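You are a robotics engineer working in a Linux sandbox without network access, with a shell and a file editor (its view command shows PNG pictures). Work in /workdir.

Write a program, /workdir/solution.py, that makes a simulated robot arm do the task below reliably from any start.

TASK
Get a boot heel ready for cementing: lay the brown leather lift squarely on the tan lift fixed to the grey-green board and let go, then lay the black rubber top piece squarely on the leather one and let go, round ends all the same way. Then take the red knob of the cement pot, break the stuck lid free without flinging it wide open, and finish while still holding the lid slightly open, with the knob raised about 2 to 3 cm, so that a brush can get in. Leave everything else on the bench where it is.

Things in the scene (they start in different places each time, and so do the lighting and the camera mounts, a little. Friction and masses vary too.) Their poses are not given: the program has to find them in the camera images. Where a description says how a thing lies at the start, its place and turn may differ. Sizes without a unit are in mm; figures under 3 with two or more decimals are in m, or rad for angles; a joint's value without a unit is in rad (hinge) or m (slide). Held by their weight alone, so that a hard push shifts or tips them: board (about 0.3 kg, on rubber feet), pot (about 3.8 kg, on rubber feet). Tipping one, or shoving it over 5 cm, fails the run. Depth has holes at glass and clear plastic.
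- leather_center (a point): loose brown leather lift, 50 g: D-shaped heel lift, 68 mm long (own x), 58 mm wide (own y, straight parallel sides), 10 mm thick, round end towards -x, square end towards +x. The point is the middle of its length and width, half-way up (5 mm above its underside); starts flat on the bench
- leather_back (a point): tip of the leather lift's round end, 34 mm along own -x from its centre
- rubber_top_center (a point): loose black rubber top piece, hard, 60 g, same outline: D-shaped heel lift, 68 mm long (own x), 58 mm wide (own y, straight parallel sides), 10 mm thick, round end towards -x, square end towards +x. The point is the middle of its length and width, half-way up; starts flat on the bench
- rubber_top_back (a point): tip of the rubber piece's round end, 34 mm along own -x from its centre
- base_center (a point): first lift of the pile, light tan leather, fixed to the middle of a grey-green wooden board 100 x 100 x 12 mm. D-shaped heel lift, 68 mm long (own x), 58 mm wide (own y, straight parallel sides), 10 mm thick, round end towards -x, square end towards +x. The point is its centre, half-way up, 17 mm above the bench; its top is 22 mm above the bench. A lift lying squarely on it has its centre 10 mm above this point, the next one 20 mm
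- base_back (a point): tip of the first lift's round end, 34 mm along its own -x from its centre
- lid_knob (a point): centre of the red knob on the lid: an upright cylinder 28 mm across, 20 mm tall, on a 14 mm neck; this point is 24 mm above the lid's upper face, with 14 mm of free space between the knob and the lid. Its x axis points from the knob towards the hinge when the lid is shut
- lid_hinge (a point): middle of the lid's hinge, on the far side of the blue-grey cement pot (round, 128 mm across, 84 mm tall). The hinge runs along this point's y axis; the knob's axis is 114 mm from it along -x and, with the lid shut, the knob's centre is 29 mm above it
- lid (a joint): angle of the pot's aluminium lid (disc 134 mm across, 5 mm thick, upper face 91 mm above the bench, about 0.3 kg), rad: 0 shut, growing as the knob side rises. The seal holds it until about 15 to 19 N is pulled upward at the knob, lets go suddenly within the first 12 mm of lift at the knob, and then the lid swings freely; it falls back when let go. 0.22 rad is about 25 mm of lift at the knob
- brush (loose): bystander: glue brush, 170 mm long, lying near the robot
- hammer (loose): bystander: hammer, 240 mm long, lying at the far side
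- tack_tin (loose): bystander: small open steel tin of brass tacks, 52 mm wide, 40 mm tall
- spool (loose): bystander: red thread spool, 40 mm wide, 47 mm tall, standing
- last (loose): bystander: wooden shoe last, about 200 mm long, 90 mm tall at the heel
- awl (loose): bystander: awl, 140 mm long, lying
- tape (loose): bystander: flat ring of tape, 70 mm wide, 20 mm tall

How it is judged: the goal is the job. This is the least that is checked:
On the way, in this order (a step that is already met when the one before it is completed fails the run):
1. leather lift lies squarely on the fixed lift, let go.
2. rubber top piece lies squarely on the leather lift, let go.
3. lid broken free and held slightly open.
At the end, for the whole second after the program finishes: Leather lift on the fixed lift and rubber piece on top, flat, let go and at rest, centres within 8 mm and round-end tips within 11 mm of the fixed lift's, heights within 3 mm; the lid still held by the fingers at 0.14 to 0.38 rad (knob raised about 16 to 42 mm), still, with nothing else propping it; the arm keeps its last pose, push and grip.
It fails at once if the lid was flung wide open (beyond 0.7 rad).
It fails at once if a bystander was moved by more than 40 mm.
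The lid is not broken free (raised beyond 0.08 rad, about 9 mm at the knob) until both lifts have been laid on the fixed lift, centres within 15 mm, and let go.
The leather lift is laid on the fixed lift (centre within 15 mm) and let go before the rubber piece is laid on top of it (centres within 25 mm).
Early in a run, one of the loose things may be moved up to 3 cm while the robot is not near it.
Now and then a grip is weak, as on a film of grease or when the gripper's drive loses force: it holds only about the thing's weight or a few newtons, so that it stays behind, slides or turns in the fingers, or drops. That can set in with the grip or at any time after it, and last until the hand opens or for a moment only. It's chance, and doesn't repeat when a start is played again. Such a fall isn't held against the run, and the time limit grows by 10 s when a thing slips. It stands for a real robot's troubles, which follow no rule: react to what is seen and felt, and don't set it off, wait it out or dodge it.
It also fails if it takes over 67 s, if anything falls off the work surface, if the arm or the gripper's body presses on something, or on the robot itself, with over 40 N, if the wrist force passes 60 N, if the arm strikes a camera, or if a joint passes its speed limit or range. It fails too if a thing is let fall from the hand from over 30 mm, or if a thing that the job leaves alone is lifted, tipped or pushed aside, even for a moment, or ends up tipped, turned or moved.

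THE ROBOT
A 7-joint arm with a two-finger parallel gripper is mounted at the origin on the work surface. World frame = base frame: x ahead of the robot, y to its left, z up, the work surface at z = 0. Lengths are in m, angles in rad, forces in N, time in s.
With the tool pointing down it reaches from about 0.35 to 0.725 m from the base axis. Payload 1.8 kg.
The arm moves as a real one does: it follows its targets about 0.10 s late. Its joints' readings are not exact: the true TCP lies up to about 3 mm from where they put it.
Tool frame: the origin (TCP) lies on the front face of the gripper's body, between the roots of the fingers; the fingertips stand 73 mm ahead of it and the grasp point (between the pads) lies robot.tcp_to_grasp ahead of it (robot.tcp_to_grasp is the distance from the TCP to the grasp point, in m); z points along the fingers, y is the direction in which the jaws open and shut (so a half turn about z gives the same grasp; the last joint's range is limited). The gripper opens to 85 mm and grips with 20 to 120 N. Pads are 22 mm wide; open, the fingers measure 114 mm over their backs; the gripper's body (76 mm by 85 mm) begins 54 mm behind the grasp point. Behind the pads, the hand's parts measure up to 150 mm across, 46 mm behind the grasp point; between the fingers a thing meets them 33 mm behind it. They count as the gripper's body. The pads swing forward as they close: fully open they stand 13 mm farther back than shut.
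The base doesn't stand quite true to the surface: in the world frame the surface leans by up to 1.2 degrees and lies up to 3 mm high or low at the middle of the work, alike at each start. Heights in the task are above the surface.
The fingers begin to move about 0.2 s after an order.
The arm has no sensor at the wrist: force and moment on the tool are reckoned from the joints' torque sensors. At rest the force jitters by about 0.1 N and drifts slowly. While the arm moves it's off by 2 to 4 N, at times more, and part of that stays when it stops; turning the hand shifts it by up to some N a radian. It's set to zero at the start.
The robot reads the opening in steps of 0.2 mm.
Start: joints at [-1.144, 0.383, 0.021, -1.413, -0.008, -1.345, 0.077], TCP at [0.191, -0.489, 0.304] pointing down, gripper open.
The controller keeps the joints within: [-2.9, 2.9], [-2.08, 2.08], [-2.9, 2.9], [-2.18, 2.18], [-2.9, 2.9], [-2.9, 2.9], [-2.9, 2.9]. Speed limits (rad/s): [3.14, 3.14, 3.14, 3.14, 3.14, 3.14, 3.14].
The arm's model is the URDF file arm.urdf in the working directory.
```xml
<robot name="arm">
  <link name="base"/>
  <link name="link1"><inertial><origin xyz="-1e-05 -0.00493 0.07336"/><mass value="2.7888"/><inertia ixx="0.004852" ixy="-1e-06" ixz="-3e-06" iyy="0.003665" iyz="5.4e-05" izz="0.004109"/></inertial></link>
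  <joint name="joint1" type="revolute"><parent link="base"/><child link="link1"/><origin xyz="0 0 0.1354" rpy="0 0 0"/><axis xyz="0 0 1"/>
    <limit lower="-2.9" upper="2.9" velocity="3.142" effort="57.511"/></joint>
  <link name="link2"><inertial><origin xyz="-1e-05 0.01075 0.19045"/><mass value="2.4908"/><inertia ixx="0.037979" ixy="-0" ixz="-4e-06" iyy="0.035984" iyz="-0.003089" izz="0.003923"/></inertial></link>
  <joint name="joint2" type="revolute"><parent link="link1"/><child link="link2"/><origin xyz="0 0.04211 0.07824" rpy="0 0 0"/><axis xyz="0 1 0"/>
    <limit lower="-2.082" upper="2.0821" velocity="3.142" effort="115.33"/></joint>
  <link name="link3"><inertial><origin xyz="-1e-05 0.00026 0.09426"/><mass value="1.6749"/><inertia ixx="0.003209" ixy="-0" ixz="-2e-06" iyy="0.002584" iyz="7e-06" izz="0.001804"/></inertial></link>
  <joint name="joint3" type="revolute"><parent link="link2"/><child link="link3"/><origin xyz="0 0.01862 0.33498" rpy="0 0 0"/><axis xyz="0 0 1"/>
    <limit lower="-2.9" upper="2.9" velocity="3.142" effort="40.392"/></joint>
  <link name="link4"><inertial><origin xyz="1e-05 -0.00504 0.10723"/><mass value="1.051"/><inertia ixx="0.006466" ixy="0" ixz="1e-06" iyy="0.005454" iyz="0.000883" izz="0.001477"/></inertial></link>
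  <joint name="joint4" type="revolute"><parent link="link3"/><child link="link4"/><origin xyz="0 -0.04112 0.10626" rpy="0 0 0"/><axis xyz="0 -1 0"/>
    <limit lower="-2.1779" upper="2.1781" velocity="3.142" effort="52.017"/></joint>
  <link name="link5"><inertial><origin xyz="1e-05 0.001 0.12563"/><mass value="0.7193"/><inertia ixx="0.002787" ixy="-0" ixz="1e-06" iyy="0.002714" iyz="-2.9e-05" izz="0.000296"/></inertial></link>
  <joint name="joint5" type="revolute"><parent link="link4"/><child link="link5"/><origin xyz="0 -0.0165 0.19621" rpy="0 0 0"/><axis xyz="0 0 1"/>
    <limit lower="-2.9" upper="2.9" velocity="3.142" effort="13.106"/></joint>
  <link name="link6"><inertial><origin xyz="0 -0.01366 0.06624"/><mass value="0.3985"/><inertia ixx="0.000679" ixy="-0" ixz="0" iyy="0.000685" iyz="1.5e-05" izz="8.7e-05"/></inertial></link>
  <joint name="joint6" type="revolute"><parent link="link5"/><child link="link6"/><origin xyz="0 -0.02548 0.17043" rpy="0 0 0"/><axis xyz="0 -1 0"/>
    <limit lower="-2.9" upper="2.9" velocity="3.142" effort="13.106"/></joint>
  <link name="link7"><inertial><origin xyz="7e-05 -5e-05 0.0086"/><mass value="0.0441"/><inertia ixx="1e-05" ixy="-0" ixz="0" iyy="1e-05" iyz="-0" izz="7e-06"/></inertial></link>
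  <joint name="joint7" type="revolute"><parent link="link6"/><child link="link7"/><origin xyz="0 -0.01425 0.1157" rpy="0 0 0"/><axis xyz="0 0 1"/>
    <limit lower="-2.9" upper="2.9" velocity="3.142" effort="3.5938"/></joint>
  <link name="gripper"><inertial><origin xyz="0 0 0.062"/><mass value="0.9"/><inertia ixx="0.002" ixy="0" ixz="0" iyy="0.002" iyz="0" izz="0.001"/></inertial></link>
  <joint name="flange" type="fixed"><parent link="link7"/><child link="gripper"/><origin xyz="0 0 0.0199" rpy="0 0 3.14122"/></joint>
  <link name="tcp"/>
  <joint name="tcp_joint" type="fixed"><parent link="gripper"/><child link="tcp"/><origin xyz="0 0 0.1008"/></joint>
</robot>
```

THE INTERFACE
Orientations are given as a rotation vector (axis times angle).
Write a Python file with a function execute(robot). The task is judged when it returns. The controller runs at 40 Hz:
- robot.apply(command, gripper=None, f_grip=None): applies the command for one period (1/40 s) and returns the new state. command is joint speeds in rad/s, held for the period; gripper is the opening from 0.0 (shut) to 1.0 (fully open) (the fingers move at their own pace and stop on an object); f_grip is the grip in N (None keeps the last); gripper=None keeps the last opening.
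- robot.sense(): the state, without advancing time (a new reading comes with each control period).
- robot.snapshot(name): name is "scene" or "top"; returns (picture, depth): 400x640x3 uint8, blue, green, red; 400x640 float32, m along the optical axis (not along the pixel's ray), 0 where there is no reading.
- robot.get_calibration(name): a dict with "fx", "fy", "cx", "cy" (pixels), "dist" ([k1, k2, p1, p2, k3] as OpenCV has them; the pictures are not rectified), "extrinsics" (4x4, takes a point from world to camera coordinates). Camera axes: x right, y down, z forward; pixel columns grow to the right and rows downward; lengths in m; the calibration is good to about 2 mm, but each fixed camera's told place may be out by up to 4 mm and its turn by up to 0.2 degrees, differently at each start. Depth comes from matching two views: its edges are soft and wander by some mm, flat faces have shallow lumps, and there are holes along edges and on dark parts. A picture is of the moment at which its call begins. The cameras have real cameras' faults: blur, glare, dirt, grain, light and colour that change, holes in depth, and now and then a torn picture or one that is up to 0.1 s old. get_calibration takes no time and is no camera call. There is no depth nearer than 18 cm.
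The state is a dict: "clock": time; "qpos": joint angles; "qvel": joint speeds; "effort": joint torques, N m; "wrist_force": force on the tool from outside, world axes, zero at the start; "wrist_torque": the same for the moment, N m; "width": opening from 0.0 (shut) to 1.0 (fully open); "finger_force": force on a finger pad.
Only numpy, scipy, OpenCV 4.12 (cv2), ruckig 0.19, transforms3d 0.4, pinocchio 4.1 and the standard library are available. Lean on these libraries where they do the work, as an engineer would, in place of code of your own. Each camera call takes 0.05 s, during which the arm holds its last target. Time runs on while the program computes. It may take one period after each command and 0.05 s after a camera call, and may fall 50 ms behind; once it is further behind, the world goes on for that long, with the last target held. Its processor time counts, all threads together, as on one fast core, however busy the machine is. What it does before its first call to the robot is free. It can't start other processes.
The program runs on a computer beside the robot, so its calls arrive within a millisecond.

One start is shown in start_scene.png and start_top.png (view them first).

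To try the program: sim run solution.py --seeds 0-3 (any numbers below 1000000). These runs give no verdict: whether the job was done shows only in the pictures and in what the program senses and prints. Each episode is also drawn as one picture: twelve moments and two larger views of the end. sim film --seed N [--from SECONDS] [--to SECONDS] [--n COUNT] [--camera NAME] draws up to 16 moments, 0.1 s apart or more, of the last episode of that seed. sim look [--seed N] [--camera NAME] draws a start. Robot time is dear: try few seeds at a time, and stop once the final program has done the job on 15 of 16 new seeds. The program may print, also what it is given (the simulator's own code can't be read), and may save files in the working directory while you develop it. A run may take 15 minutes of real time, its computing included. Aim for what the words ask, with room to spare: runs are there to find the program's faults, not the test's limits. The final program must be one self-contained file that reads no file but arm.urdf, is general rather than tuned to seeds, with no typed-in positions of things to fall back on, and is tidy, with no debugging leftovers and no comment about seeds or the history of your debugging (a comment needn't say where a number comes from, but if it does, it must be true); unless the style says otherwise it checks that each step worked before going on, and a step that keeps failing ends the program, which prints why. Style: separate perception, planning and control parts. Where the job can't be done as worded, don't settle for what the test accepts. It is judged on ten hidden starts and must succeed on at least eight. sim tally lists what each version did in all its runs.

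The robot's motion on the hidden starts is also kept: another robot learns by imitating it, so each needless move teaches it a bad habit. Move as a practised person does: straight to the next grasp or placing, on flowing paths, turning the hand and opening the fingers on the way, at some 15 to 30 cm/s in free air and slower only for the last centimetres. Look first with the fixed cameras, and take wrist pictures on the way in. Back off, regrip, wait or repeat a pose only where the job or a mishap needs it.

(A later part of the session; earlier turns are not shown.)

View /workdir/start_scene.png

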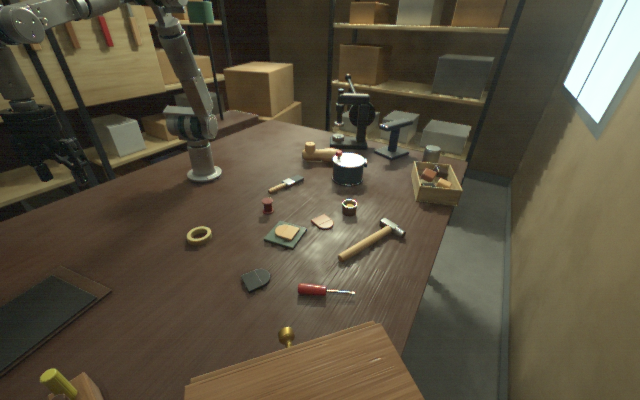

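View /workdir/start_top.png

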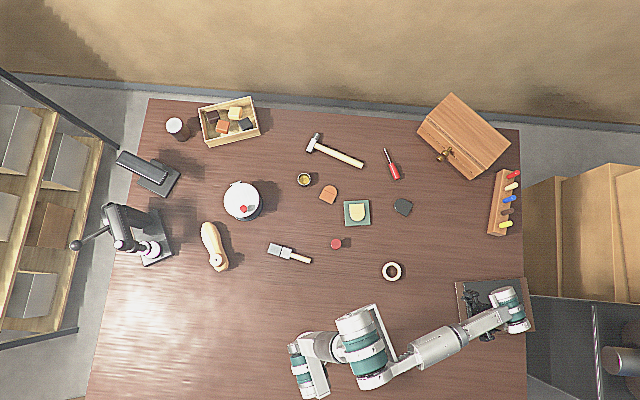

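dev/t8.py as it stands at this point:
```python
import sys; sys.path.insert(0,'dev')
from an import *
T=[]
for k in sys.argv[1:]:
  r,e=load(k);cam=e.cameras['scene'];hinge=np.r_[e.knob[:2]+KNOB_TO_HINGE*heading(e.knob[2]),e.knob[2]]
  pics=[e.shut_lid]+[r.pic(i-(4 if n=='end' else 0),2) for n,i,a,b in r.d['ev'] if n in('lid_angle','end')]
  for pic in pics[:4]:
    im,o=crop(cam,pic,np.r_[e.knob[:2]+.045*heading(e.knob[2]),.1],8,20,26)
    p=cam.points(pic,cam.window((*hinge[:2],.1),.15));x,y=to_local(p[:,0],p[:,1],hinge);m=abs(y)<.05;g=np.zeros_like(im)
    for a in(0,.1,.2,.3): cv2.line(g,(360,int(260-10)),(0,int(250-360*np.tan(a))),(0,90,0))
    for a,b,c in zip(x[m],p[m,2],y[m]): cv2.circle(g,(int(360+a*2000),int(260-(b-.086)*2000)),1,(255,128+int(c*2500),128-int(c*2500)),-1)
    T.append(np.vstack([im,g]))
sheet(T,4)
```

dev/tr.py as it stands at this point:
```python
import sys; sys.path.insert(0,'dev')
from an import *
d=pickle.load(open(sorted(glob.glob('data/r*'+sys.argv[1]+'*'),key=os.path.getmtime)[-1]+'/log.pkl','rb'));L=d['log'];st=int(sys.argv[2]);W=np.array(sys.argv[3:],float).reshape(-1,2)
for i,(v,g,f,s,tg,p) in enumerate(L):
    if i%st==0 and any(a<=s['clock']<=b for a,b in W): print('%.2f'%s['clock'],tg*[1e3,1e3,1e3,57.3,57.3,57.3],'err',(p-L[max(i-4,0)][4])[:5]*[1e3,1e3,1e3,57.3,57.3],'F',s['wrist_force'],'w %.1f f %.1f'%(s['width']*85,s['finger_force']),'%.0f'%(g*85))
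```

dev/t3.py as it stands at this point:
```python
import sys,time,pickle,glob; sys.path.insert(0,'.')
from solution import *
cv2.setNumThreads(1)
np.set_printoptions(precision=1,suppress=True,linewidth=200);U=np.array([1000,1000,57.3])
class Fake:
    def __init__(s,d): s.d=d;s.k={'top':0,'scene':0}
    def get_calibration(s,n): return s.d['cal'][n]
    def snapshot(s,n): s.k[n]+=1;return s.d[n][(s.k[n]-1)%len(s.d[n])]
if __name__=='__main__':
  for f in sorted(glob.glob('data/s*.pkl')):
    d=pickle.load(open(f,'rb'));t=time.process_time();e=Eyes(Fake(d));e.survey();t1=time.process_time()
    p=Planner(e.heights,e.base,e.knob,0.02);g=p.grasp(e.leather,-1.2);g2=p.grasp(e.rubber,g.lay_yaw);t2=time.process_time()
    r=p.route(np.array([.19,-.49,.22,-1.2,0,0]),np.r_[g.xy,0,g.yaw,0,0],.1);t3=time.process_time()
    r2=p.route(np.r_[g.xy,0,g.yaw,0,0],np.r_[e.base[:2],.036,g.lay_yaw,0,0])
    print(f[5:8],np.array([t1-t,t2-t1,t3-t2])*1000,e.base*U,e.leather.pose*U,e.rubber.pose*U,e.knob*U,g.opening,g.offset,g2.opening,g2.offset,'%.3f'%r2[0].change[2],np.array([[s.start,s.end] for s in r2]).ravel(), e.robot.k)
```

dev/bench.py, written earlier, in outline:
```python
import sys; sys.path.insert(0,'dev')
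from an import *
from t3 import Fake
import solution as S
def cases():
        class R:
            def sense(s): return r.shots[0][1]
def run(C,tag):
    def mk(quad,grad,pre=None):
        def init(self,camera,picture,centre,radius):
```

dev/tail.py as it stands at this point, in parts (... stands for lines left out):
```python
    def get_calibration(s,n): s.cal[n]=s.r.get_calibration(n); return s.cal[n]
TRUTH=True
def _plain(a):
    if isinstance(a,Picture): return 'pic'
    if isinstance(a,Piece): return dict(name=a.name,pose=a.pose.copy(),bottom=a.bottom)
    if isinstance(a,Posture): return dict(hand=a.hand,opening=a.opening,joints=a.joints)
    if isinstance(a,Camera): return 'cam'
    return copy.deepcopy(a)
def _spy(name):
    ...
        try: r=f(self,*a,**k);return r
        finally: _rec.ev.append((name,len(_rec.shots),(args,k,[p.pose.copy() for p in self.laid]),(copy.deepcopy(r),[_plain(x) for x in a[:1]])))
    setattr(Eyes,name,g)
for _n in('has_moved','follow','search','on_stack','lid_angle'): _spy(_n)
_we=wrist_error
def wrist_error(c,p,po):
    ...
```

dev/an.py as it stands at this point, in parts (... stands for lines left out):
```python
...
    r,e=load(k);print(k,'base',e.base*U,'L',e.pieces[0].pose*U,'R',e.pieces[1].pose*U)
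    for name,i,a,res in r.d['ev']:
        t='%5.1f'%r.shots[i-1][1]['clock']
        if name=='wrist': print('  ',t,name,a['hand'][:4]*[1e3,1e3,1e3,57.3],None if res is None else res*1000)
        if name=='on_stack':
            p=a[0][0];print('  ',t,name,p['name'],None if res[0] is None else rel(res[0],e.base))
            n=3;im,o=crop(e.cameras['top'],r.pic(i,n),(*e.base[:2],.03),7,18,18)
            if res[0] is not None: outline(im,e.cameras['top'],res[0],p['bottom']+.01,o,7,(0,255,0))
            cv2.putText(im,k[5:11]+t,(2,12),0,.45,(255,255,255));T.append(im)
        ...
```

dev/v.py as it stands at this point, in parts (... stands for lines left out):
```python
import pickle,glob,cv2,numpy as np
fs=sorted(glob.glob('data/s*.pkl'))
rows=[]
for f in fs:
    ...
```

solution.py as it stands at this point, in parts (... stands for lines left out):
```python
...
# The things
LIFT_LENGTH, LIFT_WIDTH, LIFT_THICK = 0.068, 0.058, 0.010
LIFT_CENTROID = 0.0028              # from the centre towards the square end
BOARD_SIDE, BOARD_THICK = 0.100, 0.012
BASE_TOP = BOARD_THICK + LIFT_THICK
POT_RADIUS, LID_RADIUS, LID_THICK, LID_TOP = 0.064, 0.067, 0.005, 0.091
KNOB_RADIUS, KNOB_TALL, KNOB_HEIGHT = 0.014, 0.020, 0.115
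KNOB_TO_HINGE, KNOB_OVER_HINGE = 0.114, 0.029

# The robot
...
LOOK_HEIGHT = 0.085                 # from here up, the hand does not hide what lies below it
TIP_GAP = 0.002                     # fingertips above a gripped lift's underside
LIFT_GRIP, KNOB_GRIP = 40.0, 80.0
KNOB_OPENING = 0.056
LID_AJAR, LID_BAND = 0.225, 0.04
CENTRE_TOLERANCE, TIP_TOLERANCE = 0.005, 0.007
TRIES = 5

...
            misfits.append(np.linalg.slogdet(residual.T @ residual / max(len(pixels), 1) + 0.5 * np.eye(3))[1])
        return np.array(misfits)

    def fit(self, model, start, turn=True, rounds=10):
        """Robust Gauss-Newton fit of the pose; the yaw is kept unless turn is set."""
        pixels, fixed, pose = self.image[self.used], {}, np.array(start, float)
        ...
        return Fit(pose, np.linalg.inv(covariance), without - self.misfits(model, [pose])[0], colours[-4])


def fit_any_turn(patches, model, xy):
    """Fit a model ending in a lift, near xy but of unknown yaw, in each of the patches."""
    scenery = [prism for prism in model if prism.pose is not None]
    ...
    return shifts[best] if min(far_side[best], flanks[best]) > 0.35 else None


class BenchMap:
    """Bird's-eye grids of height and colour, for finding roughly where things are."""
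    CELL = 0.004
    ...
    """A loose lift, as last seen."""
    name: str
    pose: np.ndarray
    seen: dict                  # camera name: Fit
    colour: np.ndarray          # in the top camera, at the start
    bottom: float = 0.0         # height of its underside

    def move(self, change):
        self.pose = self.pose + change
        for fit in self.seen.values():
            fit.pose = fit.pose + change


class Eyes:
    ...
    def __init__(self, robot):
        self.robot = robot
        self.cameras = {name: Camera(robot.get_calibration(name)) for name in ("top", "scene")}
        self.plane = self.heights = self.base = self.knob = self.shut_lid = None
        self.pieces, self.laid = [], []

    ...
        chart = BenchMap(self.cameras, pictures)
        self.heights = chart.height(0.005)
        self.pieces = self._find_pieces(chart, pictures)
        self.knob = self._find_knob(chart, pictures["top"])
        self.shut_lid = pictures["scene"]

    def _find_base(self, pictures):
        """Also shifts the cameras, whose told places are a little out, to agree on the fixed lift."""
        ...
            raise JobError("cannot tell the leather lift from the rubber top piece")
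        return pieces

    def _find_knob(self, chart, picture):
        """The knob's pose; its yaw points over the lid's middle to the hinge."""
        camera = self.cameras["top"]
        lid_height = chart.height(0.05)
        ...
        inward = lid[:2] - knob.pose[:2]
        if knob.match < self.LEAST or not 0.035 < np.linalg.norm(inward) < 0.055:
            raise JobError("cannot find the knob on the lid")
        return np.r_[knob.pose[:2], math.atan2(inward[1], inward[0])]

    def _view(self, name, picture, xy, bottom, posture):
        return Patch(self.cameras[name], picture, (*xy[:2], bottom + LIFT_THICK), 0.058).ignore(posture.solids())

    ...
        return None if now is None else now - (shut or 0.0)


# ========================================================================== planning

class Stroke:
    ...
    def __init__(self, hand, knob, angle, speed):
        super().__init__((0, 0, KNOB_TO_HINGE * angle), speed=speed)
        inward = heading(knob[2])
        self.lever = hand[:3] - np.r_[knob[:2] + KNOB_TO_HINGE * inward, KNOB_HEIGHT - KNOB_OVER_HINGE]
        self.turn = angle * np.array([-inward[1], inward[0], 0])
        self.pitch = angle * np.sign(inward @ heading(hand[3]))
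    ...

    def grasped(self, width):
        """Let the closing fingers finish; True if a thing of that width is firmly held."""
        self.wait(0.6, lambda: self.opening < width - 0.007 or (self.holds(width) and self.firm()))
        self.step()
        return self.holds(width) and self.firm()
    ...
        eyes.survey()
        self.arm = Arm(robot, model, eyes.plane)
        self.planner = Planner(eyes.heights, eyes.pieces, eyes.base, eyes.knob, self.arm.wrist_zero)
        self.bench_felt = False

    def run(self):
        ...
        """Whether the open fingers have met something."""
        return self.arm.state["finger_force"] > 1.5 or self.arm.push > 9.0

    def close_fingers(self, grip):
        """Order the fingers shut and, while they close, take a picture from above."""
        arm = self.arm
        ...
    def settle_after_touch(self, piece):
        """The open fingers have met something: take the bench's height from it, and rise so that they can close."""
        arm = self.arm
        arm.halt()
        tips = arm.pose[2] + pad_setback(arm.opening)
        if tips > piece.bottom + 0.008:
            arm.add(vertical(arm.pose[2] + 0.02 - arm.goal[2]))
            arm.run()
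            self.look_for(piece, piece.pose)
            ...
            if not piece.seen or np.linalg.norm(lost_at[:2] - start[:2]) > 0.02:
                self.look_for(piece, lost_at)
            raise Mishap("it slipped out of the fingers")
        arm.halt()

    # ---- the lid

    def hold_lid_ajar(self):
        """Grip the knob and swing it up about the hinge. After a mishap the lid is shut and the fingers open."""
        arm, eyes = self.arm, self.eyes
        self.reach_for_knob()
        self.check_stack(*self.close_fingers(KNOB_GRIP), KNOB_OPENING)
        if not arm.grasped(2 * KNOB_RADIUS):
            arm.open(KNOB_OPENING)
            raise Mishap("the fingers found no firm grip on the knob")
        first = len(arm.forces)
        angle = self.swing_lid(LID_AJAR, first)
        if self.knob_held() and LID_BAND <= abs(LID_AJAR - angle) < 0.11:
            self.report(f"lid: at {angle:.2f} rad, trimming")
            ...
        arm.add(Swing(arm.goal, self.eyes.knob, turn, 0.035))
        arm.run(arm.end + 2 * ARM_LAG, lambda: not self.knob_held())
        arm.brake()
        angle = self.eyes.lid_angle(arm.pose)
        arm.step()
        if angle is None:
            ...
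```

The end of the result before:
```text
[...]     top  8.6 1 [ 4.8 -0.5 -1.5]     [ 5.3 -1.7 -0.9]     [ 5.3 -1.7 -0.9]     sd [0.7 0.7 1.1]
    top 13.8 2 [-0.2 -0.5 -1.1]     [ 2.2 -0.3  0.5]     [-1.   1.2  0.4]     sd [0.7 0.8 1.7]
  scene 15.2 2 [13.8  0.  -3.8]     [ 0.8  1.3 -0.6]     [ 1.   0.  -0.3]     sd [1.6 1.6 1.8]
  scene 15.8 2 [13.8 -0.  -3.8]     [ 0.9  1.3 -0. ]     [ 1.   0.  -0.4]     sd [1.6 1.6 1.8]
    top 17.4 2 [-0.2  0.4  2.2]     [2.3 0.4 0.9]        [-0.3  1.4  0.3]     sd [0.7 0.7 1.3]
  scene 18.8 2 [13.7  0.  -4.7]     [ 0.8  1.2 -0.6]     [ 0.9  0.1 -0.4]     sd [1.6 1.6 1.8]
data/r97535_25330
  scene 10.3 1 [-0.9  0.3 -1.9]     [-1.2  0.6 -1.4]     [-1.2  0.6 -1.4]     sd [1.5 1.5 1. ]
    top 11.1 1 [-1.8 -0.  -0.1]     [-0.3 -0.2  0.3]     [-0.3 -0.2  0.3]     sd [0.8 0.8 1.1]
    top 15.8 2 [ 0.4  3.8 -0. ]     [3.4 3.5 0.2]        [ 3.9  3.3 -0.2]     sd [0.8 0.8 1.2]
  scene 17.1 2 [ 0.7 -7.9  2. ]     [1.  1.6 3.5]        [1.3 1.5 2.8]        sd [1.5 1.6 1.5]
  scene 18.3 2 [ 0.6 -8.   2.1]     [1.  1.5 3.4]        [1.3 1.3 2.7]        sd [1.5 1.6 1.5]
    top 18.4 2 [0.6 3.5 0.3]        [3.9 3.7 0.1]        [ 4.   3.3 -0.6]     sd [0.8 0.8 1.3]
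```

```bash
cd /workdir; python3 dev/t8.py data/r20401_25334 data/r17330_25333 data/r30907_25329; python3 dev/tr.py 20401 2 13.9 15.3
```

View /workdir/dev/a.png

```text
13.97 [458.4 367.4  98.   14.4   0.    0. ] err [ 0.7 -0.7  0.2 -0.  -0.1] F [-1.1 -0.1 -0.6] w 39.2 f 0.0 0
14.02 [458.4 367.4  98.   14.4   0.    0. ] err [ 0.6 -0.7  0.1 -0.  -0. ] F [-0.7  0.2 -0.6] w 31.6 f 0.0 0
14.07 [458.4 367.4  98.   14.4   0.    0. ] err [ 0.3 -0.   0.  -0.1 -0. ] F [-1.9  0.6 -0.3] w 25.7 f 79.6 0
14.12 [458.4 367.4  98.   14.4   0.    0. ] err [ 0.3  0.1  0.3 -0.  -0.1] F [-1.2  0.2  1.3] w 25.7 f 78.6 0
14.17 [458.4 367.4  98.5  14.4   0.2   0. ] err [ 0.3  0.1  0.4  0.  -0.1] F [-1.5  0.7  1.6] w 25.7 f 78.8 0
14.22 [458.6 367.4  99.9  14.4   1.    0. ] err [ 0.3  0.1  0.3 -0.  -0.1] F [-0.1  1.4  2.5] w 25.7 f 78.9 0
14.27 [458.8 367.5 101.6  14.4   1.8   0. ] err [ 0.2 -0.  -0.2  0.  -0.2] F [ 1.   0.7 -2.9] w 25.7 f 78.5 0
14.32 [459.  367.5 103.4  14.4   2.7   0. ] err [-0.1 -0.1 -1.5  0.1 -0.3] F [ 1.5  0.9 -5.1] w 25.7 f 78.6 0
14.37 [459.3 367.6 105.1  14.4   3.6   0. ] err [-0.4 -0.2 -2.7  0.  -0.4] F [ 2.1  0.4 -6.7] w 25.7 f 78.7 0
14.42 [459.6 367.7 106.9  14.4   4.5   0. ] err [-0.7 -0.3 -3.5 -0.1 -0.3] F [ 2.3 -0.8 -9.6] w 25.7 f 78.8 0
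14.47 [459.9 367.8 108.6  14.4   5.4   0. ] err [-1.1 -0.4 -4.7 -0.1 -0.3] F [  1.    1.9 -11.6] w 25.7 f 79.0 0
14.52 [460.3 367.8 110.3  14.4   6.2   0. ] err [-1.5 -0.5 -5.7 -0.1 -0.2] F [ -0.    2.4 -14.2] w 25.7 f 79.1 0
14.57 [460.7 367.9 112.   14.4   7.1   0. ] err [-1.9 -0.6 -6.7 -0.1 -0.1] F [ -0.4   0.9 -15.6] w 25.7 f 79.2 0
14.62 [461.1 368.  113.7  14.4   8.    0. ] err [-2.2 -0.6 -7.4 -0.1 -0.1] F [ -0.3  -0.4 -13.6] w 25.7 f 79.7 0
14.67 [461.5 368.2 115.4  14.4   8.9   0. ] err [-2.1 -0.6 -6.6 -0.1 -0.1] F [ 0.7  2.8 -2.6] w 25.7 f 80.5 0
14.72 [461.9 368.3 117.1  14.4   9.8   0. ] err [-1.  -0.4 -3.6 -0.1 -0.3] F [-1.8 -0.3 -2.1] w 25.7 f 80.4 0
14.77 [462.4 368.4 118.8  14.4  10.6   0. ] err [-1.  -0.4 -3.4 -0.1 -0.3] F [-1.3 -0.4 -5. ] w 25.7 f 80.4 0
14.82 [462.9 368.5 120.5  14.4  11.5   0. ] err [-1.1 -0.4 -3.5 -0.1 -0.3] F [-0.4 -1.5 -3.4] w 25.7 f 80.4 0
14.87 [463.4 368.6 122.1  14.4  12.3   0. ] err [-1.1 -0.4 -3.4 -0.1 -0.3] F [-0.4 -0.1 -3.3] w 25.7 f 80.5 0
14.92 [463.7 368.7 123.   14.4  12.8   0. ] err [-1.2 -0.4 -3.4 -0.1 -0.3] F [-1.5 -0.7 -3.5] w 25.7 f 80.5 0
14.97 [463.7 368.7 123.1  14.4  12.9   0. ] err [-1.3 -0.5 -3.6 -0.1 -0.3] F [-3.   1.  -3.3] w 25.7 f 80.5 0
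15.02 [463.7 368.7 123.1  14.4  12.9   0. ] err [-1.3 -0.5 -3.6 -0.2 -0.2] F [-2.8 -0.9 -3.5] w 25.7 f 80.5 0
15.07 [463.7 368.7 123.1  14.4  12.9   0. ] err [-1.1 -0.5 -3.  -0.1  0. ] F [-2.3 -1.5 -3.7] w 25.7 f 80.5 0
15.12 [463.7 368.7 123.1  14.4  12.9   0. ] err [-0.9 -0.4 -2.4 -0.1  0.1] F [-0.9 -1.9 -4.3] w 25.7 f 80.4 0
15.17 [463.7 368.7 123.1  14.4  12.9   0. ] err [-0.7 -0.3 -2.  -0.1  0.1] F [-0.5 -1.  -4.3] w 25.7 f 80.4 0
```

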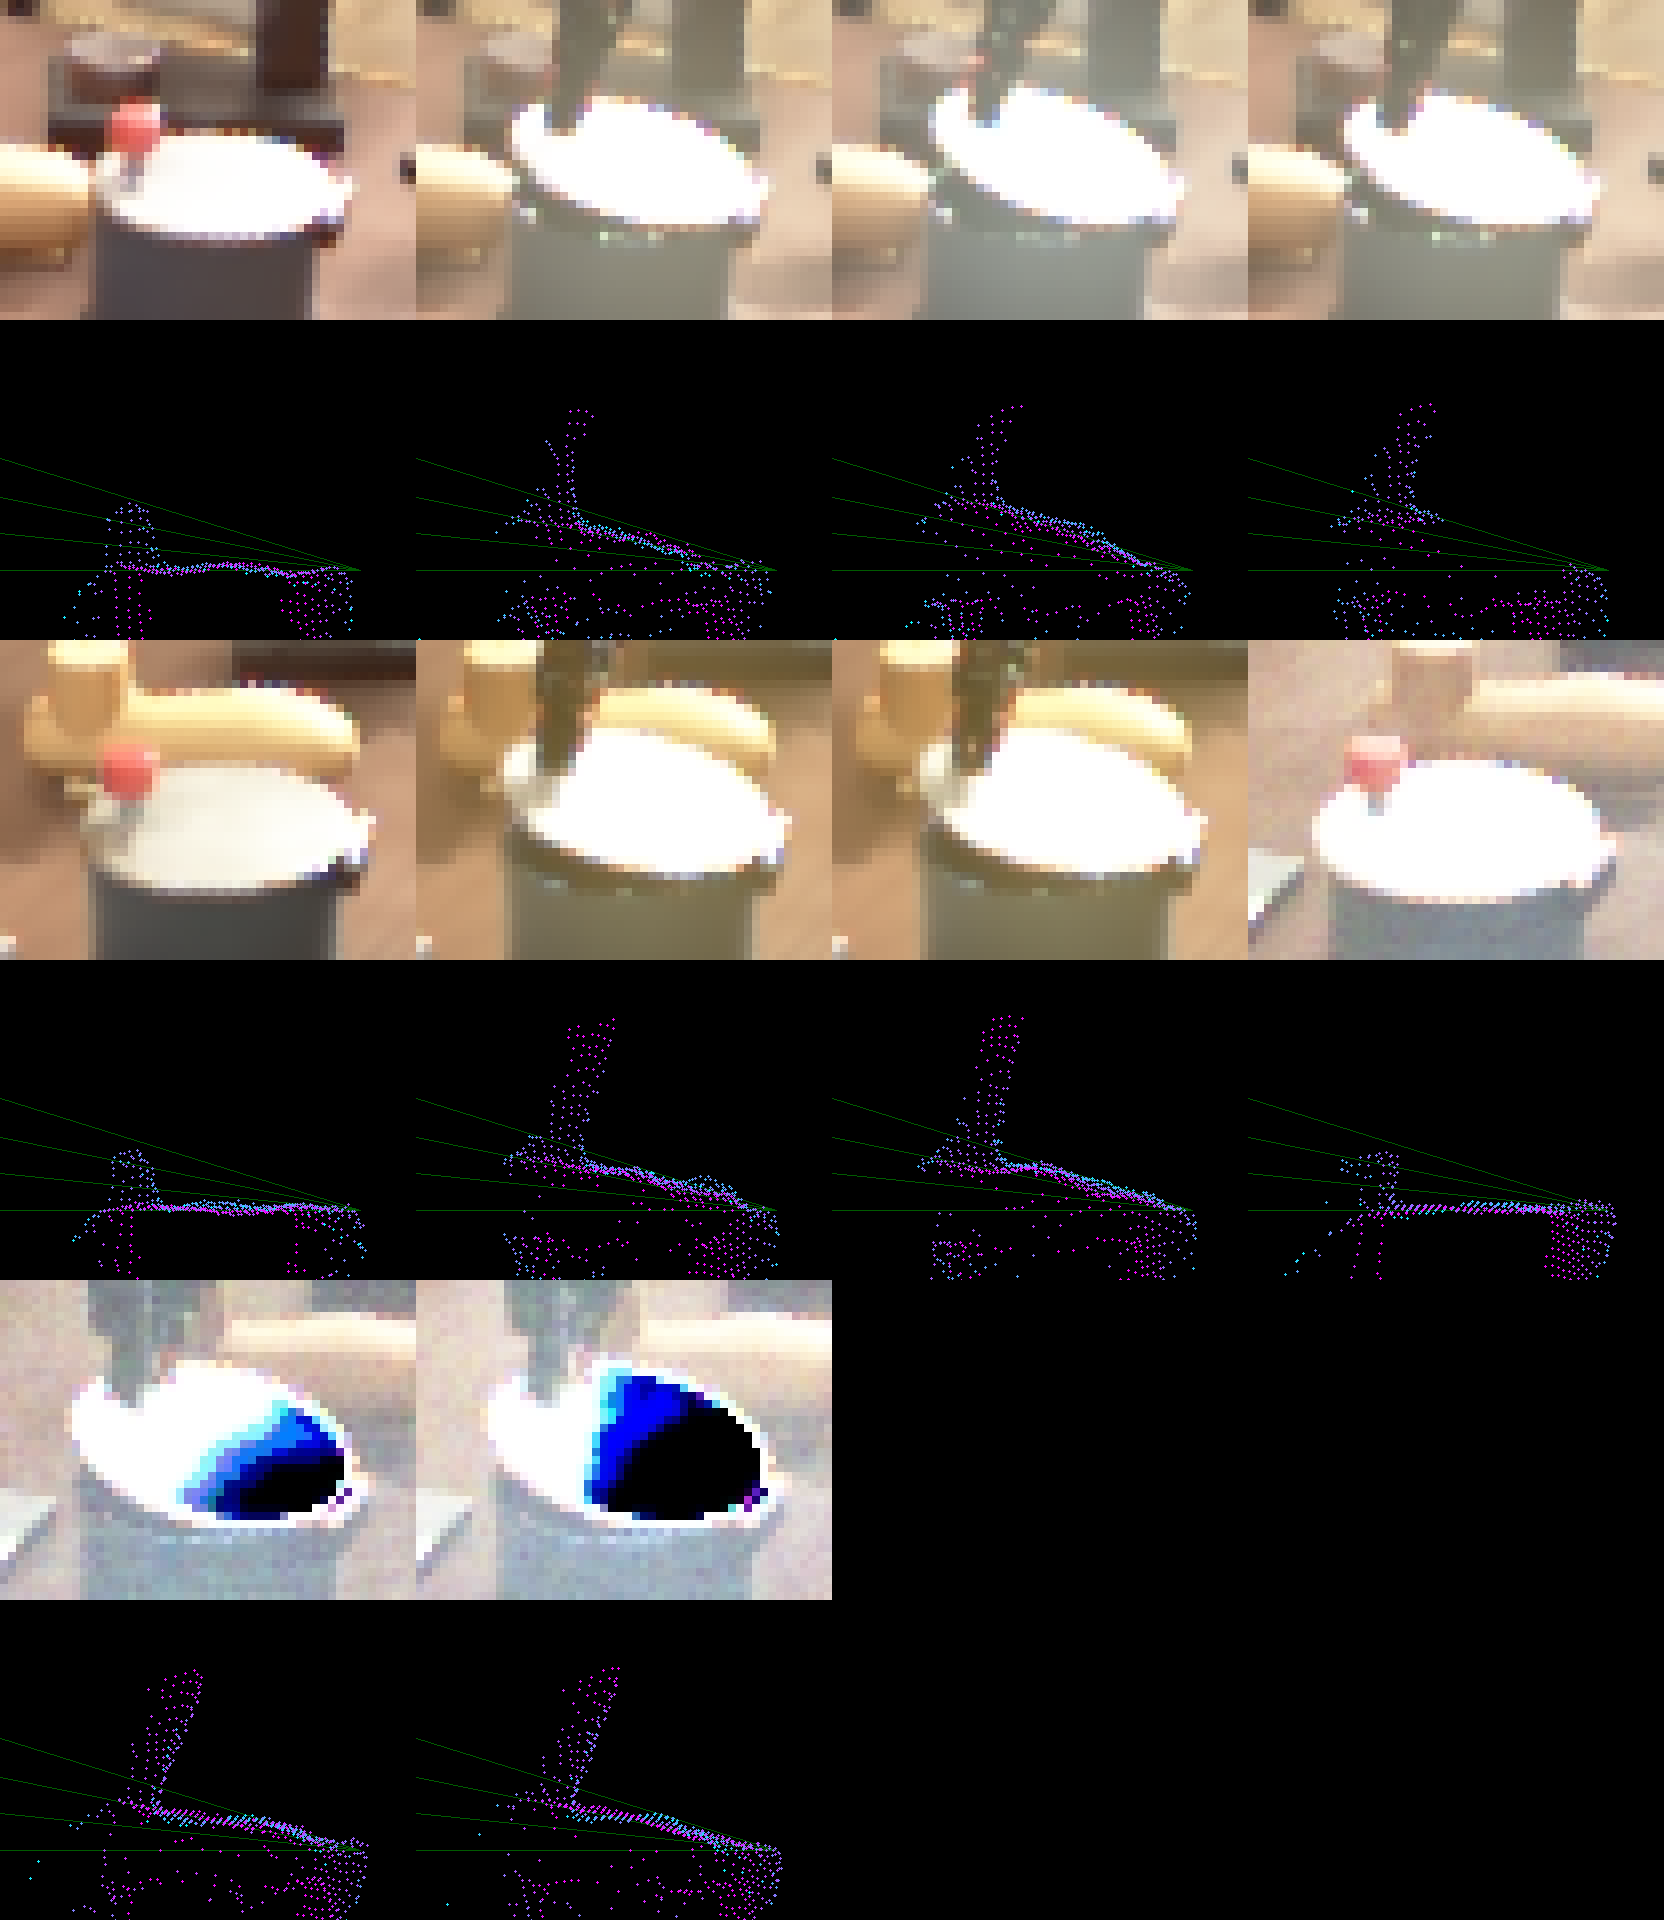

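```bash
cd /workdir; cp solution.py dev/v2_solution.py; python3 - <<'E'
s=open('solution.py').read()
def rep(a,b):
    global s
    assert s.count(a)==1,(s.count(a),a)
    s=s.replace(a,b)
def between(a,b,new):
    global s
    i=s.index(a);j=s.index(b,i) if b else len(s);s=s[:i]+new+s[j:]
rep("LID_AJAR, LID_BAND = 0.225, 0.04","LID_AJAR, LID_BAND = 0.22, 0.04\nLID_GIVE = 0.015                    # the lid lags the hand by this angle, as arm and pads give")
rep("CENTRE_TOLERANCE, TIP_TOLERANCE = 0.005, 0.007","CENTRE_TOLERANCE, TIP_TOLERANCE = 0.0055, 0.008")
rep("KNOB_OPENING = 0.056","KNOB_OPENING = 0.056\nSQUEEZE = 0.014                     # the fingers are ordered this much narrower than the thing")
between("def fit_any_turn(","def fuse(",'''def fit_any_turn(patches, model, xy, likely_yaw=None):
    """Fit a model ending in a lift, near xy and at any yaw, in each of the patches."""
    scenery = [prism for prism in model if prism.pose is not None]
    blob = scenery + [Prism(disc_outline(LIFT_LENGTH / 2), model[-1].bottom, model[-1].top)]
    yaws, starts = np.arange(24) * np.pi / 12, []
    for patch in patches:
        middle = patch.fit(blob, (*xy, 0), turn=False, rounds=6).pose[:2]
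        starts.append([(*(middle - LIFT_CENTROID * heading(yaw)), yaw) for yaw in yaws])
    doubt = 0 * yaws if likely_yaw is None else 0.3 * np.minimum(wrap(yaws - likely_yaw) ** 2, 1)
    misfit = doubt + sum(patch.misfits(model, poses) for patch, poses in zip(patches, starts))
    rivals = (misfit <= np.minimum(np.roll(misfit, 1), np.roll(misfit, -1))) & (misfit < misfit.min() + 0.6)
    tries = {k: [patch.fit(model, poses[k]) for patch, poses in zip(patches, starts)] for k in np.flatnonzero(rivals)}
    return tries[max(tries, key=lambda k: sum(fit.match for fit in tries[k]) - doubt[k])]


def shifted(pose, reach, step):
    """Poses on a grid of shifts around pose."""
    steps = np.arange(-round(reach / step), round(reach / step) + 1) * step
    return [pose + (x, y, 0) for x in steps for y in steps if math.hypot(x, y) < reach + step / 2]


''')
rep('''    def fit(self, model, start, turn=True, rounds=10):''','''    def fit_from_best(self, model, starts, turn=True):
        return self.fit(model, starts[np.argmin(self.misfits(model, starts))], turn)

    def fit(self, model, start, turn=True, rounds=12):''')
rep('''class BenchMap:''','''def lid_angle(camera, picture, knob):
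    """The angle at which the lid's rim lies best on edges of the picture; None if it is not made out."""
    angles = np.arange(-0.06, 0.5, 0.005)
    around = np.linspace(-np.pi, np.pi, 48, endpoint=False)
    lever, side = LID_RADIUS * (1 + np.cos(around)) + LID_TO_HINGE - LID_RADIUS, LID_RADIUS * np.sin(around)
    inward, over = heading(knob[2]), LID_TOP - LID_THICK / 2 - HINGE_HEIGHT
    sin, cos = np.sin(angles)[:, None], np.cos(angles)[:, None]
    along, z = KNOB_TO_HINGE - lever * cos + over * sin, HINGE_HEIGHT + lever * sin + over * cos
    rim = np.dstack([knob[0] + along * inward[0] - side * inward[1], knob[1] + along * inward[1] + side * inward[0], z])
    pixels = np.float32(camera.project(rim)).reshape(len(angles), -1, 2)
    normal = (np.roll(pixels, 1, 1) - np.roll(pixels, -1, 1))[..., ::-1] * np.float32([1, -1])
    normal /= np.linalg.norm(normal, axis=2, keepdims=True)
    image = cv2.GaussianBlur(picture.colour, (0, 0), 0.7)
    outer, inner = (cv2.remap(image, pixels + k * normal, None, cv2.INTER_LINEAR) for k in (1, -1))
    edge = np.linalg.norm(outer - inner, axis=2)[:, lever > 0.045]
    score = gaussian_filter1d((edge / (edge.max(0) + 10)).mean(1), 2)
    return float(angles[score.argmax()]) if score.max() > 0.4 else None


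class BenchMap:''')
rep("KNOB_TO_HINGE, KNOB_OVER_HINGE = 0.114, 0.029","KNOB_TO_HINGE, LID_TO_HINGE, HINGE_HEIGHT = 0.114, 0.070, 0.086")
rep("np.r_[knob[:2] + KNOB_TO_HINGE * inward, KNOB_HEIGHT - KNOB_OVER_HINGE]","np.r_[knob[:2] + KNOB_TO_HINGE * inward, HINGE_HEIGHT]")
rep("self.plane = self.heights = self.base = self.knob = self.shut_lid = None","self.plane = self.heights = self.base = self.lid = self.knob = None")
rep('''        self.knob = self._find_knob(chart, pictures["top"])
        self.shut_lid = pictures["scene"]
''','''        self._find_pot(chart, pictures["top"])
''')
rep('''    def _find_knob(self, chart, picture):
        """The knob's pose; its yaw points over the lid's middle to the hinge."""''','''    def _find_pot(self, chart, picture):
        """Find the lid and its knob, whose yaw points over the lid's middle to the hinge."""''')
rep("        return np.r_[knob.pose[:2], math.atan2(inward[1], inward[0])]","        self.lid, self.knob = lid, np.r_[knob.pose[:2], math.atan2(inward[1], inward[0])]")
between("    def _view(self","# ========================================================================== planning",'''    def _views(self, pictures, posture, prism, pose, radius, share):
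        """Patches around a prism at pose, from the cameras from which the arm leaves enough of it in view."""
        solids = posture.solids()
        patches = {name: Patch(self.cameras[name], picture, (*pose[:2], prism.top), radius).ignore(solids)
                   for name, picture in pictures.items()}
        return {name: patch for name, patch in patches.items() if patch.share_in_view(prism, pose) >= share}

    def refresh(self, pictures, posture):
        """Keep up with the board, the pot and the pieces on the bench, any of which may get shifted."""
        self.follow_board(pictures, posture)
        self.follow_pot(pictures, posture)
        for piece in self.pieces:
            if piece.seen and self.has_moved(piece, pictures, posture, 0.95):
                self.follow(piece, pictures, posture)

    def follow_board(self, pictures, posture):
        views = self._views(pictures, posture, base_model()[0], self.base, 0.10, 0.85)
        if views:
            patch = next(iter(views.values()))
            model = base_model() + [lift_model(piece.bottom, piece.pose)[0] for piece in self.laid]
            fit = patch.fit_from_best(model, shifted(self.base, 0.028, 0.014))
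            if fit.match > self.LEAST and np.linalg.norm(fit.pose[:2] - self.base[:2]) > 0.0025 + 0.001 * patch.lean:
                self.base[:] = fit.pose

    def follow_pot(self, pictures, posture):
        top = {"top": pictures["top"]}
        for patch in self._views(top, posture, pot_model()[-1], self.lid, 0.085, 0.95).values():
            if np.linalg.norm(patch.fit(pot_model(), self.lid, turn=False).pose[:2] - self.lid[:2]) > 0.003:
                self._find_pot(BenchMap(self.cameras, pictures), pictures["top"])

    def has_moved(self, piece, pictures, posture, share):
        """Whether the cameras with that share of a piece's place in view agree that it does not lie as before."""
        moved = []
        for name, patch in self._views(pictures, posture, lift_model(0)[0], piece.pose, 0.058, share).items():
            before = piece.seen[name]
            fit = patch.fit(self._scenery(piece.pose, 0) + lift_model(0), before.pose, rounds=6)
            moved.append(fit.match < 0.3 * before.match or abs(fit.pose[2] - before.pose[2]) > 0.17
                         or np.linalg.norm(fit.pose[:2] - before.pose[:2]) > 0.0035)
        return bool(moved) and all(moved)

    def follow(self, piece, pictures, posture):
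        """Find a piece that has shifted a little on the bench; False if it is not seen for sure."""
        lift, model = lift_model(0)[0], self._scenery(piece.pose, 0) + lift_model(0)
        wide = self._views(pictures, posture, lift, piece.pose, 0.085, 0.5).values()
        starts = shifted(piece.pose, 0.032, 0.008)
        pose = starts[np.argmin(sum((patch.misfits(model, starts) for patch in wide), np.zeros(len(starts))))]
        views = self._views(pictures, posture, lift, pose, 0.058, 0.85)
        if not views:
            return False
        fits = dict(zip(views, fit_any_turn(list(views.values()), model, pose[:2], piece.pose[2])))
        if sum(fit.match - max(0.5 * piece.seen[name].match, self.LEAST) for name, fit in fits.items()) < 0:
            return False
        piece.sighted(fits)
        return True

    def search(self, piece, near, likely_yaw):
        """Find a piece lying at any height within some way of near, with the arm out of view."""
        pictures = self.pictures(4)
        chart = BenchMap(self.cameras, pictures)
        height = chart.height(0.018)
        unlike = np.linalg.norm(chart.mean(chart.colour, 0.022) - piece.colour, axis=2)
        score = bell(chart.distance(near), 0, 0.15) * ((height > 0.004) & (height < 0.06)) / (20 + unlike)

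        def fit_at(xy):
            bottom = self.resting_height(xy, height.flat[chart.distance(xy).argmin()])
            for _ in range(2):
                patches = self._patches(pictures, (*xy, bottom + LIFT_THICK), 0.058)
                fits = fit_any_turn(patches, self._scenery(xy, bottom) + lift_model(bottom), xy, likely_yaw)
                xy = fits[0].pose[:2]
                bottom = self.resting_height(xy, height.flat[chart.distance(xy).argmin()])
            unlikeness = np.linalg.norm(fits[0].colour - piece.colour) / 50
            return sum(fit.match for fit in fits) / (1 + unlikeness ** 2), fits, bottom

        match, fits, bottom = max(map(fit_at, chart.peaks(score, 3)), key=lambda found: found[0], default=(0, [], 0))
        if match < 0.3:
            raise JobError(f"cannot find the {piece.name} again")
        agree = np.linalg.norm(fits[0].pose[:2] - fits[1].pose[:2]) < 0.006
        piece.pose, piece.bottom = fuse(fits) if agree else fits[0].pose, bottom
        piece.seen = dict(zip(pictures, fits)) if agree and not bottom else {}

    def resting_height(self, xy, top):
        """Of the underside of a lift at xy whose top is seen at about that height."""
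        if np.linalg.norm(xy - self.base[:2]) < STEADY_OFFSET:
            return BASE_TOP + LIFT_THICK * len(self.laid)
        off_board = box_outline(BOARD_SIDE, BOARD_SIDE)(*to_local(*xy, self.base)) > LIFT_WIDTH / 2
        return 0.0 if top < LIFT_THICK + (0.008 if off_board else 0.003) else float(top) - LIFT_THICK

    def on_stack(self, piece, pictures, posture):
        """Pose of the topmost laid piece, which may have slid lengthwise in the fingers; None if the arm hides it."""
        model = self._scenery(piece.pose, piece.bottom) + lift_model(piece.bottom)
        views = list(self._views(pictures, posture, model[-1], piece.pose, 0.064, 0.8).values())
        if not views:
            return None
        starts = [piece.pose + (*(slide * heading(piece.pose[2])), 0) for slide in np.arange(-6, 7) * 0.004]
        start = starts[np.argmin(sum(patch.misfits(model, starts) for patch in views))]
        fits = [patch.fit(model, start) for patch in views]
        for fit in fits:
            fit.information = np.linalg.inv(np.linalg.inv(fit.information) + np.diag([0.0015, 0.0015, 0.04]) ** 2)
        # Lying between the jaws, it was let go at a known yaw.
        return fuse(fits + [Fit(piece.pose, np.diag([0, 0, 0.04 ** -2]), 0.0, piece.colour)])


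''')
rep('''    def move(self, change):
        self.pose = self.pose + change
        for fit in self.seen.values():
            fit.pose = fit.pose + change
''','''    def sighted(self, fits):
        """Take on the pose that some of the cameras now see."""
        change = fuse(list(fits.values())) - self.pose
        self.pose = self.pose + change
        for name, fit in self.seen.items():
            fit.pose = fits[name].pose if name in fits else fit.pose + change
''')
rep("    seen: dict                  # camera name: Fit","    seen: dict                  # camera name: Fit, while it lies flat on the bench")
rep("BOARD_SIDE, BOARD_THICK =","STEADY_OFFSET = 0.022               # a lift this near the stack's middle lies flat on it\nBOARD_SIDE, BOARD_THICK =")
rep('''        self.wait(0.6, lambda: self.opening < width - 0.007 or (self.holds(width) and self.firm()))''','''        self.wait(0.6, lambda: self.opening < width - 0.007 or (self.holds(width) and self.firm()) or self.push > 20)''')
between("    def close_fingers(","    # ---- the lid",'''    def glance(self):
        """Pictures from both cameras, taken while the arm waits for its fingers."""
        return {"top": self.eyes.picture("top", 3), "scene": self.eyes.picture("scene")}, self.arm.posture()

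    def close_fingers(self, width, grip):
        arm = self.arm
        arm.order, arm.grip = width - SQUEEZE, grip
        arm.run(max(arm.end, arm.time + ARM_LAG))
        return self.glance()

    def back_off(self):
        arm = self.arm
        arm.halt()
        arm.add(vertical(arm.pose[2] + 0.02 - arm.goal[2]))
        arm.run()

    def look_for(self, piece, near, likely_yaw):
        """Swing the arm out of both cameras' way and find the piece."""
        arm = self.arm
        aside = 0.5 * heading(math.atan2(near[1], near[0]) + 0.4)
        self.travel(self.planner.nearest_pose(aside, 0.15, arm.goal[3], arm.goal[3]))
        arm.run(arm.end + ARM_LAG)
        self.eyes.follow_board(*self.glance())
        self.eyes.search(piece, near, likely_yaw)
        self.feel_next = True

    # ---- the lifts

    def misalignment(self, pose):
        """Distances of a lift's centre and round tip from those of the fixed lift."""
        base = self.eyes.base
        centre = pose[:2] - base[:2]
        tip = centre - LIFT_LENGTH / 2 * (heading(pose[2]) - heading(base[2]))
        return np.linalg.norm(centre), np.linalg.norm(tip)

    def square(self, pose):
        centre, tip = self.misalignment(pose)
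        return centre < CENTRE_TOLERANCE and tip < TIP_TOLERANCE

    def check_stack(self, pictures, posture, opening):
        """Look at the piece laid last. If the stack is askew, let go of what is being gripped and go back to it."""
        eyes = self.eyes
        piece = eyes.laid[-1]
        pose = eyes.on_stack(piece, pictures, posture)
        if pose is None:
            self.report(f"{piece.name} laid: hidden by the arm")
        else:
            piece.pose = pose
            self.report("{} laid: centre {:.1f} mm and tip {:.1f} mm off".format(
                piece.name, *np.multiply(self.misalignment(pose), 1000)))
        for index, piece in enumerate(eyes.laid):
            if not self.square(piece.pose):
                self.arm.open(opening)
                del eyes.laid[index:]
                if self.misalignment(piece.pose)[0] > STEADY_OFFSET:
                    self.look_for(piece, piece.pose, piece.pose[2])
                raise Mishap("it lies askew")

    def lay(self, piece):
        """Pick a piece up, with any that lies on it, and lay it on the stack."""
        arm, eyes = self.arm, self.eyes
        level = BASE_TOP + LIFT_THICK * len(eyes.laid)
        if not (math.isclose(piece.bottom, level) and self.square(piece.pose)):
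            riders = [other for other in eyes.pieces if other.bottom > piece.bottom + LIFT_THICK / 2
                      and np.linalg.norm(other.pose[:2] - piece.pose[:2]) < STEADY_OFFSET]
            grasp = self.reach_for(piece)
            self.grip(piece, grasp)
            self.carry(piece, grasp, level)
            for count, each in enumerate([piece] + riders):
                each.pose, each.bottom, each.seen = eyes.base.copy(), level + count * LIFT_THICK, {}
            arm.order = grasp.opening
            arm.step()
            eyes.follow_pot(*self.glance())
            arm.open(grasp.opening)
        eyes.laid.append(piece)

    def grip_height(self, piece):
        return piece.bottom + TIP_GAP - pad_setback(LIFT_WIDTH - 0.002)

    def head_for(self, piece, cruise):
        """Set off for a piece. If the bench is to be felt for, the way ends just over it."""
        grasp = self.planner.grasp(piece, self.arm.goal[3])
        height = piece.bottom + 0.007 - pad_setback(grasp.opening) if self.feel_next else self.grip_height(piece)
        self.arm.order = grasp.opening
        return grasp, self.travel(self.planner.hand_pose(grasp.xy, height, grasp.yaw), cruise)

    def reach_for(self, piece):
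        """Bring the open fingers around the piece, checking on the way that it is still there."""
        arm, eyes = self.arm, self.eyes
        grasp, (_, across, down) = self.head_for(piece, LOOK_HEIGHT if piece.seen else 0)
        if piece.seen:
            arm.run(max(down.start, across.end - 0.2))
            if eyes.has_moved(piece, {"scene": eyes.picture("scene")}, arm.posture(), 0.5):
                arm.brake()
                self.report(f"{piece.name}: has shifted")
                if not eyes.follow(piece, {"scene": eyes.picture("scene", 3)}, arm.posture()):
                    self.look_for(piece, piece.pose, piece.pose[2])
                grasp, _ = self.head_for(piece, 0)
        if self.feel_next and piece.bottom == 0:
            arm.add(vertical(-0.018, arm.end - arm.time - 0.12, TOUCH_SPEED))
        tips = piece.bottom
        if arm.run(stop=self.touching):
            tips = self.take_in_touch(piece)
        arm.add(vertical(tips - piece.bottom + self.grip_height(piece) - arm.goal[2], speed=CLOSE_SPEED))
        return grasp

    def take_in_touch(self, piece):
        """The open fingers have met something, which should be what the piece lies on. Returns its height."""
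        arm = self.arm
        arm.halt()
        tips = arm.pose[2] + pad_setback(arm.opening)
        if tips > piece.bottom + (0.005 if self.bench_felt and piece.bottom == 0 else 0.008):
            self.back_off()
            self.look_for(piece, piece.pose, piece.pose[2])
            raise Mishap("the fingers met something on the way down")
        if piece.bottom > 0:
            return tips
        arm.correct_frame(np.array([0, 0, -tips]))
        self.bench_felt, self.feel_next = True, False
        return 0.0

    def grip(self, piece, grasp):
        """Close on the piece. Pictures taken meanwhile tie the arm to the cameras and check the other things."""
        arm, eyes = self.arm, self.eyes
        pictures, posture = self.close_fingers(LIFT_WIDTH, LIFT_GRIP)
        error = wrist_error(eyes.cameras["top"], pictures["top"], posture)
        if error is not None:
            arm.correct_frame(np.r_[error, 0])
        eyes.refresh(pictures, posture)
        if eyes.laid and piece.bottom == 0:
            self.check_stack(pictures, posture, grasp.opening)
        firm = arm.grasped(LIFT_WIDTH)
        if not firm and arm.holds(LIFT_WIDTH):
            self.report(f"{piece.name}: weak grip, taking hold again")
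            arm.open(grasp.opening)
            arm.order = LIFT_WIDTH - SQUEEZE
            arm.wait(3 * ARM_LAG)
            firm = arm.grasped(LIFT_WIDTH)
        if not firm:
            arm.order = grasp.opening
            self.back_off()
            self.look_for(piece, piece.pose, piece.pose[2])
            raise Mishap("the fingers found no firm grip")

    def carry(self, piece, grasp, level):
        """Take the gripped piece to the stack and lower it until it rests."""
        arm, base = self.arm, self.eyes.base
        start = arm.pose
        offset, resting = heading(piece.pose[2]) @ (start[:2] - piece.pose[:2]), start[2] - piece.bottom + level
        yaw = grasp.lay_yaw + wrap(2 * (base[2] - grasp.lay_yaw)) / 2
        self.travel(self.planner.hand_pose(base[:2] + offset * heading(base[2]), resting + 0.006, yaw))
        arm.add(vertical(-0.008, arm.end - arm.time - 0.12, TOUCH_SPEED))

        def lost():
            return not arm.holds(LIFT_WIDTH)

        def rests():
            return arm.time > arm.end - 0.6 and arm.push > (3.5 if arm.pose[2] < resting + 0.003 else 8.0)

        arm.run(stop=lambda: lost() or rests())
        if lost():
            gone, arm.order = arm.pose - start, grasp.opening
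            arm.brake()
            if not piece.seen or np.linalg.norm(gone[:3]) > 0.04:
                self.look_for(piece, start + gone, piece.pose[2] + gone[3])
            raise Mishap("it slipped out of the fingers")
        arm.halt()

''')
rep("self.bench_felt = False","self.bench_felt, self.feel_next = False, True")
rep("        self.check_stack(*self.close_fingers(KNOB_GRIP), KNOB_OPENING)\n","        pictures, posture = self.close_fingers(2 * KNOB_RADIUS, KNOB_GRIP)\n        eyes.follow_board(pictures, posture)\n        self.check_stack(pictures, posture, KNOB_OPENING)\n")
rep("self.swing_lid(LID_AJAR, first)","self.swing_lid(LID_AJAR + LID_GIVE, first)")
rep('''            arm.halt()
            arm.add(vertical(arm.pose[2] + 0.02 - arm.goal[2]))
            arm.run()
            raise JobError''','''            self.back_off()
            raise JobError''')
rep("angle = self.eyes.lid_angle(arm.pose)",'angle = lid_angle(self.eyes.cameras["scene"], self.eyes.picture("scene", 2), self.eyes.knob)')
open('solution.py','w').write(s)
s=open('dev/tail.py').read()
rep("('has_moved','follow','search','on_stack','lid_angle'): _spy(_n)","""('has_moved','follow','search','on_stack'): _spy(_n)
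_la=lid_angle
def lid_angle(c,p,k):
    r=_la(c,p,k);_rec.ev.append(('lid_angle',len(_rec.shots),([_rec.job.arm.pose],),(r,)));return r
_fb=Eyes.follow_board
def _f(self,*a):
    b=self.base.copy();_fb(self,*a)
    if (b!=self.base).any(): print('   board moved',np.round((self.base-b)*[1e3,1e3,57.3],1))
    _rec.ev.append(('base',len(_rec.shots),self.base.copy(),None))
Eyes.follow_board=_f
_fp=Eyes.follow_pot
def _g(self,*a):
    b=self.knob.copy();_fp(self,*a)
    if (b!=self.knob).any(): print('   pot moved',np.round((self.knob-b)*[1e3,1e3,57.3],1))
Eyes.follow_pot=_g""")
rep("    if isinstance(a,Picture): return 'pic'","    if isinstance(a,dict): return ','.join(a)")
rep("if isinstance(a,Camera)","if isinstance(a,(Camera,Picture))")
open('dev/tail.py','w').write(s)
s=open('dev/an.py').read()
rep("n=3;im,o=crop(e.cameras['top'],r.pic(i,n)","n=3;im,o=crop(e.cameras['top'],r.pic(i-1,n)")
rep("        if name=='wrist'","        if name=='base': e.base=a\n        if name=='wrist'")
open('dev/an.py','w').write(s)
E
cat > dev/t15.py <<'E'
import sys; sys.path.insert(0,'dev')
from an import *
from t3 import Fake
for f in sorted(glob.glob('data/s*.pkl')):
    d=pickle.load(open(f,'rb'));e=Eyes(Fake(d));e.survey();print(f[5:8],lid_angle(e.cameras['scene'],Picture.merged(d['scene'][3:]),e.knob),'%.1f'%(1000*np.linalg.norm(e.lid[:2]-e.knob[:2])),end=' | ')
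print()
for k in glob.glob('data/old/r97*')+glob.glob('data/r*'):
    r,e=load(k);print(k,[(n,b and b[0] and round(b[0],3),lid_angle(e.cameras['scene'],r.pic(i-(4 if n=='end' else 0),2),e.knob)) for n,i,a,b in r.d['ev'] if n in('lid_angle','end')])
E
python3 dev/t15.py;python3 - <<'E'
import sys; sys.path.insert(0,'dev')
from bench import *
run(cases(),'new')
E
```

```text
s00 0.004999999999999977 44.0 | s01 0.019999999999999962 42.4 | s02 0.019999999999999962 43.1 | s03 0.014999999999999958 42.8 | s04 0.004999999999999977 44.8 | s05 0.014999999999999958 43.8 | s06 0.024999999999999967 42.5 | s07 0.03999999999999995 42.5 | s08 0.004999999999999977 41.3 | s08 -0.010000000000000023 44.2 | s10 0.019999999999999962 43.9 | s11 0.029999999999999957 42.2 | 
data/old/r97535_11002 [('lid_angle', 0.173, 0.23499999999999988), ('lid_angle', 0.249, 0.2999999999999998), ('end', None, 0.2949999999999998)]
data/r17330_25333 [('lid_angle', 0.238, 0.23499999999999988), ('end', None, 0.23999999999999982)]
data/r30907_25329 [('lid_angle', 0.206, 0.1899999999999999), ('end', None, 0.1849999999999999)]
data/r20401_25334 [('lid_angle', 0.175, 0.21999999999999986), ('lid_angle', 0.293, 0.26499999999999985), ('lid_angle', None, 0.22999999999999987), ('end', None, 0.22999999999999987)]
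data/r97535_25330 [('lid_angle', 0.196, 0.23999999999999982), ('end', None, 0.24999999999999983)]
Traceback (most recent call last):
  File "<stdin>", line 3, in <module>
  File "/workdir/dev/bench.py", line 22, in cases
    if e._view(n,pic,truth,0,po).share_in_view(lift_model(0)[0],truth)>.9: C.append((k[-11:-6]+n[0]+'%.0f'%s['clock'],e.cameras[n],pic,truth,po))
       ^^^^^^^
AttributeError: 'Eyes' object has no attribute '_view'. Did you mean: '_views'?
```

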